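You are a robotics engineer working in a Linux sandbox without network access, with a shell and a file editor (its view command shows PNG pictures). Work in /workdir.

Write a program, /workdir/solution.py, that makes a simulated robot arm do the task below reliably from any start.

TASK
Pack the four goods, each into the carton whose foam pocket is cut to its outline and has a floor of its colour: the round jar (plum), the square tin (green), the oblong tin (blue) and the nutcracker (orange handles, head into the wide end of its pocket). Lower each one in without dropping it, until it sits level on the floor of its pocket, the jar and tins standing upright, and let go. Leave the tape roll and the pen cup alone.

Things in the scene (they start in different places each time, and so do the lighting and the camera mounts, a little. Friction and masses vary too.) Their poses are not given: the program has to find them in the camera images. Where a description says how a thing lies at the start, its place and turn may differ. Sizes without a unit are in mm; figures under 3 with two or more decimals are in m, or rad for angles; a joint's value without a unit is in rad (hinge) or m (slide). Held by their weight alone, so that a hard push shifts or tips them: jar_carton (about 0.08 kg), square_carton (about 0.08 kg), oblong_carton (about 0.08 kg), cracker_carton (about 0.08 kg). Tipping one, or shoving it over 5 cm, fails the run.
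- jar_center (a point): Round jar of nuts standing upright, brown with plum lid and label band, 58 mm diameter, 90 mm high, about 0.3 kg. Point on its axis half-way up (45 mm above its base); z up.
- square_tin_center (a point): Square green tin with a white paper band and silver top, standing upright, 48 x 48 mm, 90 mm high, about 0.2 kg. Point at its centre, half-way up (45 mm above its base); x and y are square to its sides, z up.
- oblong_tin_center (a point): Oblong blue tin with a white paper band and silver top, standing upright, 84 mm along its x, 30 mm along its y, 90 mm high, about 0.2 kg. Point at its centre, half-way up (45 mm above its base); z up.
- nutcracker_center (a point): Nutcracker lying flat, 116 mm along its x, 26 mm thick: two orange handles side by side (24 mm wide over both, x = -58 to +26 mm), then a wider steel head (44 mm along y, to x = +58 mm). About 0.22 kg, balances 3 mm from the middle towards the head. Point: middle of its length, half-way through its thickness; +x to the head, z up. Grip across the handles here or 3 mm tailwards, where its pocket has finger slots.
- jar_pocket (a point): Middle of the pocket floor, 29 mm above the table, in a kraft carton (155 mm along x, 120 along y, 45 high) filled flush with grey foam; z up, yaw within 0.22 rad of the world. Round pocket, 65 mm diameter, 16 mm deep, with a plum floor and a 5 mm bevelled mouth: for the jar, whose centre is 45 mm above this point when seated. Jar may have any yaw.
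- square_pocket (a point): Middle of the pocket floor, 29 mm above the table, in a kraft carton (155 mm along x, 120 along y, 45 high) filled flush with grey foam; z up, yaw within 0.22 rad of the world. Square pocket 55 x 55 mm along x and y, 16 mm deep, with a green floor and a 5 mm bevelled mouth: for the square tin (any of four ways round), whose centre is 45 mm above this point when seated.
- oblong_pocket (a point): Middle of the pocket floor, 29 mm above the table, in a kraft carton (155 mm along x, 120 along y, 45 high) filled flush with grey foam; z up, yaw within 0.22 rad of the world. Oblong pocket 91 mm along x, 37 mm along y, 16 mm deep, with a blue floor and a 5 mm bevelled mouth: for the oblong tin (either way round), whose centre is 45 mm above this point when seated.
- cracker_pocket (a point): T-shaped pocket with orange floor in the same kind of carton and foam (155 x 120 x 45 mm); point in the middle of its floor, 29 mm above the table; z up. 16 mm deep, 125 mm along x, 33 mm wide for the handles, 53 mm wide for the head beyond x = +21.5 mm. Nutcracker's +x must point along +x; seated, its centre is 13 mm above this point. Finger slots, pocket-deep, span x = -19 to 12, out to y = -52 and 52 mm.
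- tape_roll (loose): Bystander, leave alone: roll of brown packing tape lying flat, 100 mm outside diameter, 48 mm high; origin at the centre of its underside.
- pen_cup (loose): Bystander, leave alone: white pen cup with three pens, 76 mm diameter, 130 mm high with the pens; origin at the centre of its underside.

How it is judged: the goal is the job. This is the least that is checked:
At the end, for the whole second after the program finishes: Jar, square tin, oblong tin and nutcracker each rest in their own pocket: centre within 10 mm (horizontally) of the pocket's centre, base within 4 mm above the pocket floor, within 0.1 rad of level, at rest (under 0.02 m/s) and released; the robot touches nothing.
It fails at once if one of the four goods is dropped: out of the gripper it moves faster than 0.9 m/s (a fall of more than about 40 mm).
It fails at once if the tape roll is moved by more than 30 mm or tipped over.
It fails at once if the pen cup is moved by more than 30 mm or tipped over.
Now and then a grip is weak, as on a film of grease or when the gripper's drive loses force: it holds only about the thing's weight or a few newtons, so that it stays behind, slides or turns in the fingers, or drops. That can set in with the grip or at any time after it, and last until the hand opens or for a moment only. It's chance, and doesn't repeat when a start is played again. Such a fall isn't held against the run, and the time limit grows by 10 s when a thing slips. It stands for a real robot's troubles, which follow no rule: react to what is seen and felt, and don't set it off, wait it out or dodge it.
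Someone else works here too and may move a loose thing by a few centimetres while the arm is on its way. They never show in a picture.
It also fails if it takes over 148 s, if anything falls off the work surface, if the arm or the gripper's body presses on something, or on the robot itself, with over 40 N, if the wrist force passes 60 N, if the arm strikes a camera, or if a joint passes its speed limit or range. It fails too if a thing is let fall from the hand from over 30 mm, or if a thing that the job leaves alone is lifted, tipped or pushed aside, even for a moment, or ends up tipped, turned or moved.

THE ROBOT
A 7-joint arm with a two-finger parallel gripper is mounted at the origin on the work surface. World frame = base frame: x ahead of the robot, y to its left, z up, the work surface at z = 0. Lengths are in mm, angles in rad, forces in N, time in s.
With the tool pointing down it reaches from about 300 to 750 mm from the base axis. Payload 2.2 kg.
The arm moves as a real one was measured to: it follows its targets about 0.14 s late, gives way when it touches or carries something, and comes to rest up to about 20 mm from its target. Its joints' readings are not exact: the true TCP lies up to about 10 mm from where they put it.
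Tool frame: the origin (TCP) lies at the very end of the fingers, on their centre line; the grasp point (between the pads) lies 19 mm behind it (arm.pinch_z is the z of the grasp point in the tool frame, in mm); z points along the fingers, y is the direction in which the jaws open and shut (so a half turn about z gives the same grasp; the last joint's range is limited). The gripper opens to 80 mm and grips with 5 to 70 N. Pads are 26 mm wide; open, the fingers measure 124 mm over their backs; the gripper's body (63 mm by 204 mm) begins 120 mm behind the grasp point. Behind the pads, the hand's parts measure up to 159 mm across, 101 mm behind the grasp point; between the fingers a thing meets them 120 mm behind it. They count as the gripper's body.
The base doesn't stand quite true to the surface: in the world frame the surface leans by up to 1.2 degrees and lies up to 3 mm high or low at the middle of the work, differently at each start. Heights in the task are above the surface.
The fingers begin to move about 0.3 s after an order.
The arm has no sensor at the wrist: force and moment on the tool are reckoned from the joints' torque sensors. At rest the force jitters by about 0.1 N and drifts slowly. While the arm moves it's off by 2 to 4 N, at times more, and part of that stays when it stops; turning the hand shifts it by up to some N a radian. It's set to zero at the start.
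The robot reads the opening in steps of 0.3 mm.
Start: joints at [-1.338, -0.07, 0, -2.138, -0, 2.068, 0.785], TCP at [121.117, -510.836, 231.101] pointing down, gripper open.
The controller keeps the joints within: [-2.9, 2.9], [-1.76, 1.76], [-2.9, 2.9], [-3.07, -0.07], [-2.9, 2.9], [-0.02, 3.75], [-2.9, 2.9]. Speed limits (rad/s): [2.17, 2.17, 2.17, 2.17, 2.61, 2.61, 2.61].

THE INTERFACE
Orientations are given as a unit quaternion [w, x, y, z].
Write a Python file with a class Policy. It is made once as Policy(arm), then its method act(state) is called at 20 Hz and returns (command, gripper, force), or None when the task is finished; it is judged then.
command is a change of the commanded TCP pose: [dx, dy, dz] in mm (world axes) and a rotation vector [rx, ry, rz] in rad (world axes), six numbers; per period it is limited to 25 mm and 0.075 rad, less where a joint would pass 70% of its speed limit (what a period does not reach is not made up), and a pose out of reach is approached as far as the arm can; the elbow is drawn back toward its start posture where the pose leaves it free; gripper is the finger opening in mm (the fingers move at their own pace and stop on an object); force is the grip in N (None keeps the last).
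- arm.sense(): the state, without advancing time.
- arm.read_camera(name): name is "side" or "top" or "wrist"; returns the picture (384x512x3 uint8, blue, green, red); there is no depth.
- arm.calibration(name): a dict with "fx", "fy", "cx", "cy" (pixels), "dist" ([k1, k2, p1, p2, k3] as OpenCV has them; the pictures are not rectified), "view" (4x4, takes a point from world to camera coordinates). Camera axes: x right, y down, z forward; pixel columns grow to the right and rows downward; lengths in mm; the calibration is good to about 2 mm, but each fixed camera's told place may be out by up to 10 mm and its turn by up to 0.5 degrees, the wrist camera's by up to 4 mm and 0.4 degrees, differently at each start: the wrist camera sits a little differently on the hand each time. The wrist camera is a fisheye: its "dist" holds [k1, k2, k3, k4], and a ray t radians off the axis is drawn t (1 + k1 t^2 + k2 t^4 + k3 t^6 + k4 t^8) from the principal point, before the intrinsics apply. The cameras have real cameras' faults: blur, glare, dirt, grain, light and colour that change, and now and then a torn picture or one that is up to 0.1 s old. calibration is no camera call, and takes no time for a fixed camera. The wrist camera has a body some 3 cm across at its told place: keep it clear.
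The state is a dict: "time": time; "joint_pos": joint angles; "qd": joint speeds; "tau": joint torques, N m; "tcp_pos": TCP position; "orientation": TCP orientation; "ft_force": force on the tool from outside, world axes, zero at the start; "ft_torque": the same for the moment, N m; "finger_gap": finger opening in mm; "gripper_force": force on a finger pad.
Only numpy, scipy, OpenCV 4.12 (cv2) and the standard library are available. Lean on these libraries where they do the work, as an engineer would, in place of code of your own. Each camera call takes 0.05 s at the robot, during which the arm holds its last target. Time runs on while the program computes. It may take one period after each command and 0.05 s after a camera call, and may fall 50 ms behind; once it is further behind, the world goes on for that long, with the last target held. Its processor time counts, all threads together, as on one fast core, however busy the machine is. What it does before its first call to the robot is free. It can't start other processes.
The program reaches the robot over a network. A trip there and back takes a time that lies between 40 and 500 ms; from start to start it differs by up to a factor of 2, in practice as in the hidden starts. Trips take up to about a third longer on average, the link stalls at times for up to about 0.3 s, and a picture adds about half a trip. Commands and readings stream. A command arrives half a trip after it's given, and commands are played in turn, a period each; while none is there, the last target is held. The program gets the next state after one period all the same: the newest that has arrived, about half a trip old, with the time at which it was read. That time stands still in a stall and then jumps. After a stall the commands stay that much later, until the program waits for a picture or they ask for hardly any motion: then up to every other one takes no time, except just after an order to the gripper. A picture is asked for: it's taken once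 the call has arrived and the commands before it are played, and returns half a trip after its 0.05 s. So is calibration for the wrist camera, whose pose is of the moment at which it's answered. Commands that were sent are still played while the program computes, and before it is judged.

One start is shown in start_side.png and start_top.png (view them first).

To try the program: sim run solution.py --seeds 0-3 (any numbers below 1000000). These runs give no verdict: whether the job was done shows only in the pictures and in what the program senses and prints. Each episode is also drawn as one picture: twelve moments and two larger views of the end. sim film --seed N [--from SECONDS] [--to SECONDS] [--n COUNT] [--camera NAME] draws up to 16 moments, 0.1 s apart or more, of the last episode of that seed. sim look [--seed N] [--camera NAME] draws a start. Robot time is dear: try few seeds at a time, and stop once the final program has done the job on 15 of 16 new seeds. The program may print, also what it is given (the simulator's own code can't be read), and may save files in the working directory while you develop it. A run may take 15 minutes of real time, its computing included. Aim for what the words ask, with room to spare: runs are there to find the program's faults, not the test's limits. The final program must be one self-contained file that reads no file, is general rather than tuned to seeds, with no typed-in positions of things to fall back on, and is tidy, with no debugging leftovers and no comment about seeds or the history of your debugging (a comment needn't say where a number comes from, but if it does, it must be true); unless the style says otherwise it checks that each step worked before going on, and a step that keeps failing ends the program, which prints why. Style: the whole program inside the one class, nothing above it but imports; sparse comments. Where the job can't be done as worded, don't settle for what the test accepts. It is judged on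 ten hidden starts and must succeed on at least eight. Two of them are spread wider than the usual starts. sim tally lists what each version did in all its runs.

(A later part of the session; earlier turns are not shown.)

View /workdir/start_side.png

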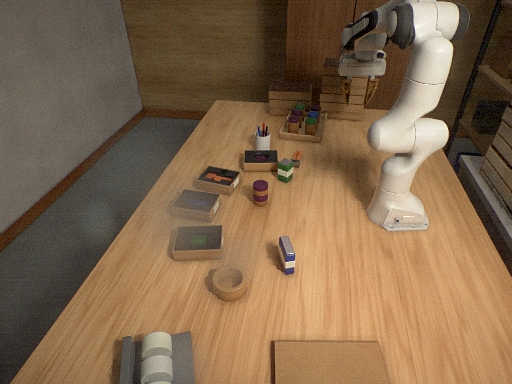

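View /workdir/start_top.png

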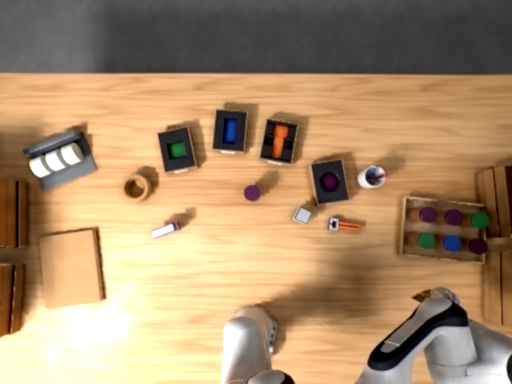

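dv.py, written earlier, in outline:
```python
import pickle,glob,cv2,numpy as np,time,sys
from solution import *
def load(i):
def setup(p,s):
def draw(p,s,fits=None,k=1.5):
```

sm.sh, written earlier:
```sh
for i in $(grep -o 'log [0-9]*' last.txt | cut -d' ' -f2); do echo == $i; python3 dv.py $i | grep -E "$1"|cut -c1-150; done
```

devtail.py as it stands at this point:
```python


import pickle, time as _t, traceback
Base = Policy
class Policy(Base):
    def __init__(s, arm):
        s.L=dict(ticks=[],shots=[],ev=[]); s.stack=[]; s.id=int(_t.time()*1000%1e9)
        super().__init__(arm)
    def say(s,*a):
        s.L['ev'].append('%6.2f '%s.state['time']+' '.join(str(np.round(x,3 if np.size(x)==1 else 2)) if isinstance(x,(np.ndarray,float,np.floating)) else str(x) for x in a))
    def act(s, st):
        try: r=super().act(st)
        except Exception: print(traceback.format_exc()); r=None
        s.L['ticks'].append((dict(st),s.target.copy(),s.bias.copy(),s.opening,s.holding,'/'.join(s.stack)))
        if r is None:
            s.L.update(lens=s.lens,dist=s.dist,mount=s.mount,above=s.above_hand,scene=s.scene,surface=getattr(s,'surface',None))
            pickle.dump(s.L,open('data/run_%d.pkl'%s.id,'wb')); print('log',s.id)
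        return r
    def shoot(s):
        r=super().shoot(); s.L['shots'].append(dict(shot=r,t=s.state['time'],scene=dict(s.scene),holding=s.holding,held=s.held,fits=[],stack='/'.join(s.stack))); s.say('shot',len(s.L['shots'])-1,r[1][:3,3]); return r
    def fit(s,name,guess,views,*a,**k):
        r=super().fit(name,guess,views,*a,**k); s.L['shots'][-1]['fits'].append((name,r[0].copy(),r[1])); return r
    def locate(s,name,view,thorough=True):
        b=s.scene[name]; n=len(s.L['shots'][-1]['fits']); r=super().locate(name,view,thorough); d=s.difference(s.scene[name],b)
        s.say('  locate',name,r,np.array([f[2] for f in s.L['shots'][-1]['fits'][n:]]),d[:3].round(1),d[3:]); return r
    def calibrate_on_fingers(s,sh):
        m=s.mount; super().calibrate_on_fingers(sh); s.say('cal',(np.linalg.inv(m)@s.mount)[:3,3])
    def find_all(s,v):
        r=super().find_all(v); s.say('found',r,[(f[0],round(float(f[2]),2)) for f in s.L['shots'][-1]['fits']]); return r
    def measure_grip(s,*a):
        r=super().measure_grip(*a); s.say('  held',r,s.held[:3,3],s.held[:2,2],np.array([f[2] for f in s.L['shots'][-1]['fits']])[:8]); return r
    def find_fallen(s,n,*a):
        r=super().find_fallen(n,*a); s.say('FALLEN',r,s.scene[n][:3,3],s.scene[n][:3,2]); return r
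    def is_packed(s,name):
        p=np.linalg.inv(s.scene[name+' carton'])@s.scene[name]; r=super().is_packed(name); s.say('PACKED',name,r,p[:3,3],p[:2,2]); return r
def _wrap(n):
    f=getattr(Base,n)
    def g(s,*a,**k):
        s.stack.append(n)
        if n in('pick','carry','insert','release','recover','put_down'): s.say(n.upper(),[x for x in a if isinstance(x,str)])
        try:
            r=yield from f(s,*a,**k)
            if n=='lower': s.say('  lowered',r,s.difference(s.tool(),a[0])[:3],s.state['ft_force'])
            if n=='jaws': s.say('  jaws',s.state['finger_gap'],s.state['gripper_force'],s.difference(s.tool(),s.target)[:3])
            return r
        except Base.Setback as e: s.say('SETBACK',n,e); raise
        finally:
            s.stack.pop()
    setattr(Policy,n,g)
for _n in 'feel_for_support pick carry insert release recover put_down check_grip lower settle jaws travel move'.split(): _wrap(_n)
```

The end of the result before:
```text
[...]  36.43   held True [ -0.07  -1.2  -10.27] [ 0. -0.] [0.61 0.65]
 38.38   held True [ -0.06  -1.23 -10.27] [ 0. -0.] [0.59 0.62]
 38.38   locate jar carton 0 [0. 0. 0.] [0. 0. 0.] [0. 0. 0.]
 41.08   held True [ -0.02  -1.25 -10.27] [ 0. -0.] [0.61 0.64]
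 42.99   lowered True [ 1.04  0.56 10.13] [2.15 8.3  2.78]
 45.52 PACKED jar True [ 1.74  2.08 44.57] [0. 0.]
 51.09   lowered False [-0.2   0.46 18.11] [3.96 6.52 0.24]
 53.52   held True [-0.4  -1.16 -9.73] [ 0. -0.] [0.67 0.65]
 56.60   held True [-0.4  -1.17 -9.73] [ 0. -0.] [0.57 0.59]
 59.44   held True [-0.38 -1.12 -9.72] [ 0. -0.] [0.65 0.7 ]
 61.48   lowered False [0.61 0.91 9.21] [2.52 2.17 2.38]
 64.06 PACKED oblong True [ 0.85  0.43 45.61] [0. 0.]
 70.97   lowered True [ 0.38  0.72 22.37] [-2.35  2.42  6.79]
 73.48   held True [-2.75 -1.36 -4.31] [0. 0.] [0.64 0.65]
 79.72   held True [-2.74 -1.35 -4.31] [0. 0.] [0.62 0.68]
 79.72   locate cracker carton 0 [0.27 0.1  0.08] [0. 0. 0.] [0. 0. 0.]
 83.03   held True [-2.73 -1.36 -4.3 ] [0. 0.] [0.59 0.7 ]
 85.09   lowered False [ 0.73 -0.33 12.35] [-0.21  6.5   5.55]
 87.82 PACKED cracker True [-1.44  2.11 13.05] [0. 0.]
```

```bash
cd /workdir; sed -i 's/s.id=int(_t.time()\*1000%1e9)/s.id=int(_t.time()*1e6%1e12)/' devtail.py; cat > off.py <<'E'
from dv import *
for i in sys.argv[1:]:
    p,L=load(i); S=L['shots']
    for a,b in zip(S,S[1:]):
        if a['stack'].startswith('insert') and b['stack']=='' :
            n=a['holding']; g=lambda s,n:max([f for f in s['fits'] if f[0]==n],key=lambda f:f[2])[1]
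            c0,c1=g(a,n+' carton'),g(b,n+' carton'); o=[f for f in b['fits'] if f[0]==n][0][1]; R=b['shot'][1][:3,:3]
            rel=[t for t in L['ticks'] if a['t']<t[0]['time']<b['t'] and t[5].startswith('insert/lower')]
            E=[]
            for t in rel:
                p.state=t[0]; T=p.tool()@a['held']; h=p.bottom(n,T)-c0[2,3]
                if h<17: E.append((R.T@(T[:3,3]-c0[:3,3]))[:2])
            print('%-8s'%n,'seen',(R.T@(o[:3,3]-c1[:3,3]))[:2].round(1),'carton moved',(R.T@(c1[:3,3]-c0[:3,3])).round(1),'entry',E[0].round(1),'end',E[-1].round(1),'yaw %.2f'%p.yaw(b['shot'][1]), 'rot',p.difference(o,c1)[5].round(2))
E
python3 off.py 216718339 216718347 216718340 216184098 216184217; ls -t pics | head -4
cat > ends.py <<'E'
import cv2,glob,os,sys,numpy as np
fs=sorted(glob.glob('pics/film_*'),key=os.path.getmtime)[-int(sys.argv[1]):]
ims=[]
for f in fs:
    im=cv2.imread(f)[675+60:675+340,600+90:600+520]; im=cv2.resize(im,None,fx=1.15,fy=1.15); cv2.putText(im,f[5:],(5,18),0,.6,(255,255,255),2); ims.append(im)
ims+=[0*ims[0]]*(-len(ims)%4)
cv2.imwrite('m.png',np.vstack([np.hstack(ims[i:i+4]) for i in range(0,len(ims),4)]))
E
python3 ends.py 8
```

View /workdir/m.png

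```text
oblong   seen [ 1.4 -0.8] carton moved [-0.4  0.3  1.3] entry [-0.6 -1.1] end [-1.3 -0.4] yaw 3.02 rot -3.14
cracker  seen [0.8 0.5] carton moved [ 0.6 -0.2  2.3] entry [-1.4 -1.3] end [0.4 0. ] yaw 0.16 rot 0.02
jar      seen [1.9 1.1] carton moved [ 0.4 -0.   1.8] entry [ 0.2 -1.7] end [ 0.8 -0.7] yaw 0.16 rot -0.33
square   seen [2.7 3.2] carton moved [ 0.1 -0.6  1.7] entry [-0.4  1.4] end [0.5 1.2] yaw -0.20 rot 1.56
cracker  seen [0.2 0. ] carton moved [-0.7  0.5  1. ] entry [-1.6 -1.6] end [-1.7 -1. ] yaw 3.27 rot -0.02
jar      seen [0.7 1.9] carton moved [-0.5 -0.3  0.4] entry [0.6 1. ] end [-0.2  0.8] yaw 2.75 rot -0.46
oblong   seen [1.  1.3] carton moved [ 0.5 -0.1 -0. ] entry [-1.5 -1.7] end [ 0.2 -0.2] yaw 0.16 rot -0.01
square   seen [4.4 0.8] carton moved [-0.2 -0.3  0.5] entry [0.4 0.3] end [0.3 0. ] yaw -0.06 rot 1.57
square   seen [2.5 1.9] carton moved [-0.2 -0.6  1.6] entry [ 0.6 -0.6] end [0.4 0.3] yaw 1.55 rot 1.6
jar      seen [0.7 2.7] carton moved [-0.5  0.1  0.9] entry [1.  0.5] end [-0.2  1.2] yaw 2.33 rot 0.57
oblong   seen [ 0.7 -0.4] carton moved [0.  0.1 1.3] entry [-1.1 -1.3] end [ 0.5 -1. ] yaw -0.10 rot 0.0
cracker  seen [1.5 2.1] carton moved [-1.2 -0.1  0.8] entry [ 1.5 -1.6] end [-0.2 -0.3] yaw 3.11 rot -0.0
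jar      seen [ 1.1 -0.5] carton moved [ 0.7 -0.6  3.2] entry [-0.7 -1.8] end [ 0.3 -0.8] yaw 0.62 rot -0.43
cracker  seen [ 2.2 -1.5] carton moved [-1.   0.6 -0.4] entry [3.3 0.4] end [1.9 0. ] yaw 3.33 rot 0.02
square   seen [0.7 0. ] carton moved [-0.   0.   0.5] entry [ 0.4 -1.3] end [-0.2 -0.1] yaw 1.44 rot 0.02
oblong   seen [0.7 0.9] carton moved [-0.2 -0.8  0.7] entry [-0.8 -1.5] end [-0.3 -0.2] yaw 0.01 rot -0.03
cracker  seen [-0.4 -3.1] carton moved [-1.9  0.4  0.8] entry [3.6 0.2] end [2.6 0. ] yaw 3.09 rot 0.01
jar      seen [1.3 0.7] carton moved [-0.9  0.   1.1] entry [ 0.8 -0.6] end [-0.5 -0.2] yaw 3.09 rot 0.09
oblong   seen [ 1.4 -1.1] carton moved [-0.2  0.3  0.8] entry [-1.  -1.9] end [ 0.3 -0.9] yaw -0.00 rot -0.01
square   seen [1.6 1.6] carton moved [-0.1 -0.7  0.6] entry [-0.1  1.3] end [0.2 0.9] yaw -0.12 rot 0.02
film_18_8.png
film_18_7.png
film_18_6.png
film_18_5.png
```

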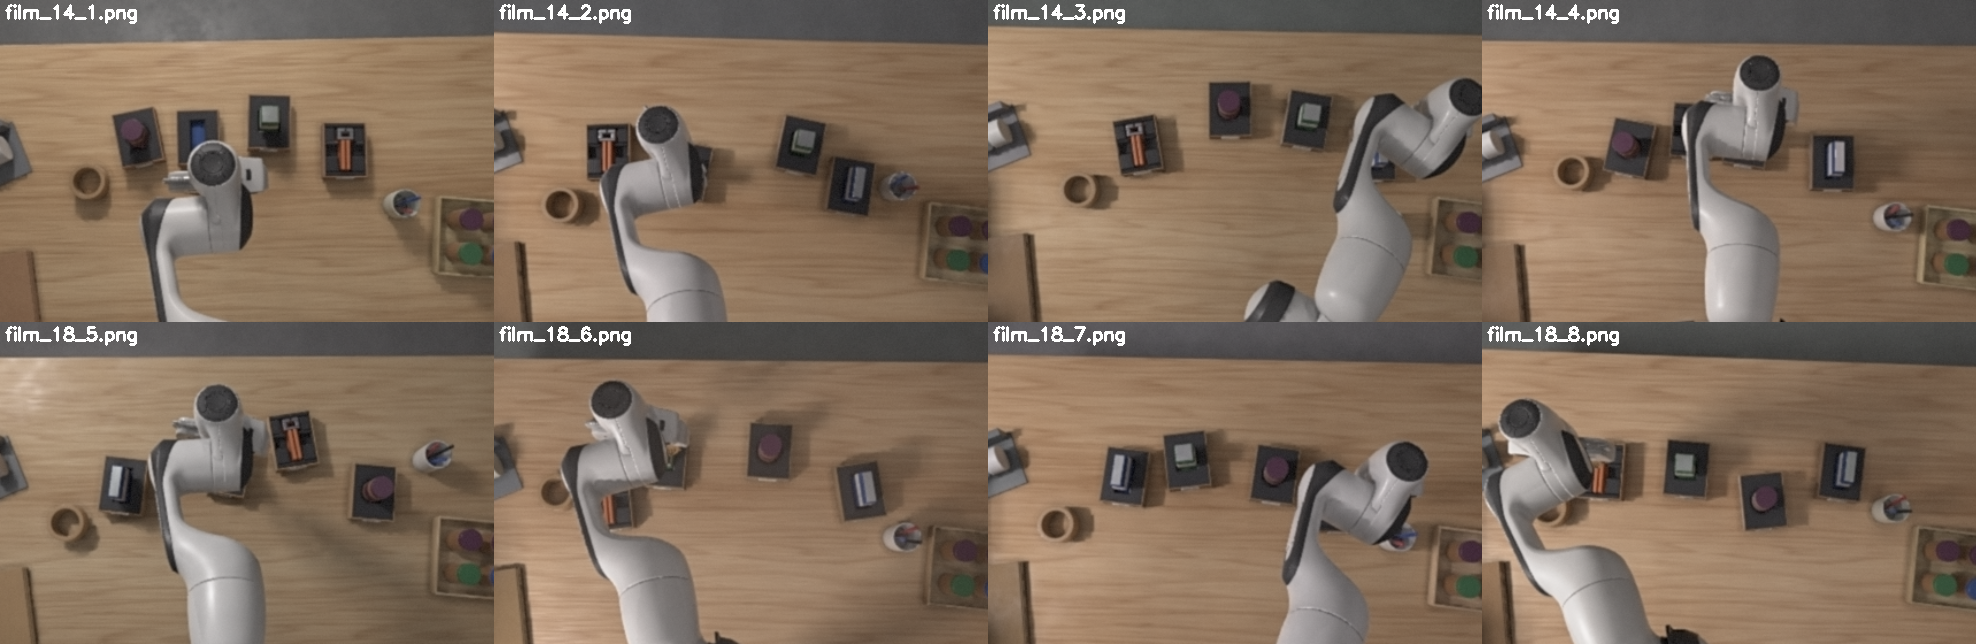

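```bash
cd /workdir; cat > inj.py <<'E'

Dev=Policy
class Policy(Dev):
    def __init__(s,arm):
        super().__init__(arm); s.todo=list(INJ); s.n=0; s.blind=0
    def ease(s,name):
        return super().ease(name)+(50 if s.todo and s.todo[0][1]==name else 0)+(50 if getattr(s,'cur',None)==name else 0)
    def pack(s,name):
        s.cur=name
        if s.todo and s.todo[0][:2]==('topple',name):
            s.todo.pop(0); T=s.scene[name]; c=T[:3,3]
            dirs=[np.array([np.cos(a),np.sin(a),0]) for a in (np.arange(12)*np.pi/6 if name=='jar' else s.heading(T)+np.arange(4)*np.pi/2)]
            if name=='oblong': dirs=dirs[::2]
            pts=np.vstack([s.apply(P,s.hull[n]) for n,P in s.scene.items() if n!=name])[:,:2]
            def sc(d): return min(np.linalg.norm(pts-(c+k*d)[:2],axis=1).min() for k in (-60,60,110))-max(0,380-np.hypot(*(c+80*d)[:2]))
            d=max(dirs,key=sc); yaw=np.arctan2(d[1],d[0])
            yaw=min((yaw,yaw+np.pi),key=lambda y:s.awkwardness(s.pointing_down(c,y)))
            s.opening=0
            P=lambda k,z:s.pointing_down(c+k*d+(0,0,z),yaw)
            yield from s.travel(P(-65,115)); yield from s.move(P(-65,30)); yield from s.move(P(25,30),speed=70)
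            s.handled.add(name); raise s.Setback('toppled on purpose')
        yield from super().pack(name)
    def act(s,st):
        r=super().act(st)
        if r is not None and s.todo and s.todo[0][0]=='drop' and s.holding==s.todo[0][1]:
            if '/'.join(s.stack)==s.todo[0][2]:
                s.n+=1
                if s.n==s.todo[0][3]: s.k=s.todo[0][4]; s.todo.pop(0); s.n=0; s.say('INJECT')
        if r is not None and getattr(s,'k',0)>0:
            s.k-=1; r=(r[0],s.WIDTH[s.cur]+4,r[2])
        return r
E
cat > gi.sh <<'E'
(cat solution.py devtail.py; echo "INJ=$2"; cat inj.py) > inj_$1.py; sim run inj_$1.py --seeds $1 | grep -v 'drawn, picture' | tee last_$1.txt
E
bash gi.sh 9 "[('topple','square'),('drop','cracker','carry',25,8)]"; bash gi.sh 10 "[('topple','jar'),('drop','oblong','carry',15,8)]"; cat last_9.txt last_10.txt > last.txt; bash sm.sh 'held|lowered|PACKED|SETB|locate.* 0 |FALL|INJ|PICK|CARRY|PUT'
```

```text
seed 9: ran (113.1 s, 7.06 s of it while the program computed)
  peaks (forces smoothed over 0.04 s; joint_speed as a share of its limit): {'wrist_N': 12.1, 'joint_speed': 0.62}; upsets: ['jar was moved 22 mm at 55.2 s']
  printed:
    12.3 s, square: toppled on purpose
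    24.7 s, cracker: the grip has gone weak
    All four goods are packed.
    log 216898915634
1 run
seed 10: ran (49.41 s, 4.48 s of it while the program computed)
  peaks (forces smoothed over 0.04 s; joint_speed as a share of its limit): {'wrist_N': 12.2, 'joint_speed': 0.44}
  printed:
    12.8 s, jar: toppled on purpose
    22.6 s, oblong: the grip has gone weak
    35.2 s, oblong: the grip has gone weak
    Stopped: the oblong lies so that the fingers cannot span it.
    log 217061910217
1 run
== 216898915634
 13.90   locate oblong 0 [0.17 0.14 0.13] [0. 0. 0.] [0. 0. 0.]
 13.90 PACKED square False [-237.27  -12.93   15.11] [ 0. -0.]
 13.90 PICK ['cracker']
 20.35   lowered True [ 0.47  0.34 23.47] [-7.46 -1.69  9.25]
 23.06   held True [-4.26 -0.56 -3.58] [-0. -0.] [0.66 0.73]
 23.06 CARRY []
 24.31 INJECT
 24.71 SETBACK carry the grip has gone weak
 24.71 PUT_DOWN []
 25.13   held True [ 3.9  -0.48 37.93] [ 0.2 -0. ] [0.05 0.29 0.48 0.31 0.24 0.19 0.28 0.12]
 26.18   lowered False [1.82 0.04 4.9 ] [-4.79 -2.77  7.57]
 30.36 FALLEN True [414.53 248.63  14.59] [-0. -0.  1.]
 30.36 PACKED cracker False [-164.02  335.4   -11.25] [0. 0.]
 30.36 PICK ['cracker']
 37.28   lowered True [ 0.76  0.48 23.02] [-7.5  -2.05 10.7 ]
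 39.95   held True [-2.95 -0.43 -4.29] [ 0. -0.] [0.62 0.66]
 39.95 CARRY []
 41.65   held True [-2.95 -0.43 -4.3 ] [ 0. -0.] [0.69 0.69]
 45.24   held True [-2.95 -0.45 -4.3 ] [ 0. -0.] [0.68 0.73]
 46.77   held True [-2.95 -0.47 -4.3 ] [ 0. -0.] [0.68 0.72]
 48.75   lowered True [-0.09  0.78  7.15] [-4.62 -1.07  2.44]
 51.40 PACKED cracker True [-3.07  1.63 13.03] [0. 0.]
 51.40 PICK ['oblong']
 57.23   lowered False [-0.42 -0.92 10.56] [-3.25 -0.06  0.11]
 59.67   held True [ 0.63 -0.73 -9.59] [-0. -0.] [0.66 0.67]
 59.67 CARRY []
 62.98   held True [ 0.64 -0.73 -9.59] [-0. -0.] [0.58 0.63]
 65.72   held True [ 0.66 -0.7  -9.6 ] [-0. -0.] [0.59 0.66]
 67.80   lowered False [0.15 0.05 7.62] [-1.47  2.16 -0.12]
 70.44 PACKED oblong True [ 0.93 -0.11 44.97] [0. 0.]
 70.44 PICK ['jar']
 77.08   lowered False [-0.5   0.06  9.24] [-0.19  1.31  0.41]
 79.23   held True [  0.54  -1.3  -11.22] [-0. -0.] [0.4  0.13 0.06 0.52 0.56 0.54 0.24 0.14]
 79.23 CARRY []
 84.47   held True [  0.57  -1.33 -11.22] [-0. -0.] [0.41 0.17 0.13 0.42 0.51 0.48 0.42 0.14]
 88.22   held True [  0.59  -1.34 -11.22] [-0. -0.] [0.43 0.16 0.12 0.54 0.54 0.54 0.46 0.21]
 91.00   lowered False [ 1.05 -0.79  5.23] [-3.22  0.77  0.  ]
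 93.66 PACKED jar True [ 2.05 -2.7  43.99] [-0.  0.]
 93.66 PICK ['square']
100.25   lowered False [-0.49 -0.2  10.92] [-0.06  1.43 -0.5 ]
102.42   held True [ -0.95  -0.32 -10.47] [-0.  0.] [0.5  0.51]
102.42 CARRY []
104.56   held True [ -0.96  -0.33 -10.48] [-0.  0.] [0.55 0.59]
106.88   held True [ -0.97  -0.32 -10.48] [-0.  0.] [0.56 0.55]
108.90   lowered True [-0.02 -0.33  7.86] [-3.57  2.61  1.75]
111.62 PACKED square True [ 1.88 -0.98 44.93] [-0.  0.]
== 217061910217
 14.47   locate jar 0 [0.03 0.34 0.08 0.34 0.03] [0. 0. 0.] [0. 0. 0.]
 15.97 FALLEN True [472.81 264.08  35.73] [0. 0. 1.]
 15.97 PACKED jar False [-259.58  238.02   10.32] [-0.    0.01]
 15.97 PICK ['oblong']
 21.33   lowered False [-0.29 -0.19 10.13] [-0.82 -1.95  0.07]
 22.63 SETBACK move the grip has gone weak
 22.63 SETBACK pick the grip has gone weak
 22.63 PUT_DOWN []
 22.92   held True [ 0.11 -0.08 -9.57] [-0. -0.] [0.49 0.58]
 23.78   lowered False [ 0.33 -0.17  3.74] [ 0.28 -1.22  1.51]
 26.52 PACKED oblong False [-206.62    6.91   14.62] [-0. -0.]
 26.52 PICK ['oblong']
 30.73   lowered False [-0.53 -0.55 10.28] [-2.63 -1.9   1.75]
 32.96   held True [ -0.6   -0.73 -10.67] [ 0. -0.] [0.56 0.54]
 32.96 CARRY []
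 34.79 INJECT
 35.19 SETBACK settle the grip has gone weak
 35.19 SETBACK check_grip the grip has gone weak
 35.19 SETBACK carry the grip has gone weak
 35.19 PUT_DOWN []
 35.58   held False [ -0.6   -0.73 -10.67] [ 0. -0.] [0.15 0.1  0.14 0.18 0.15 0.16 0.17 0.11]
 38.86   lowered True [ 1.64  0.12 42.33] [-3.25 -3.78 11.36]
 43.26 FALLEN True [519.43 147.15   9.86] [ 0.25 -0.97  0.  ]
 47.88 PACKED oblong False [-178.28  -37.14  -21.19] [ 0.3  -0.95]
```

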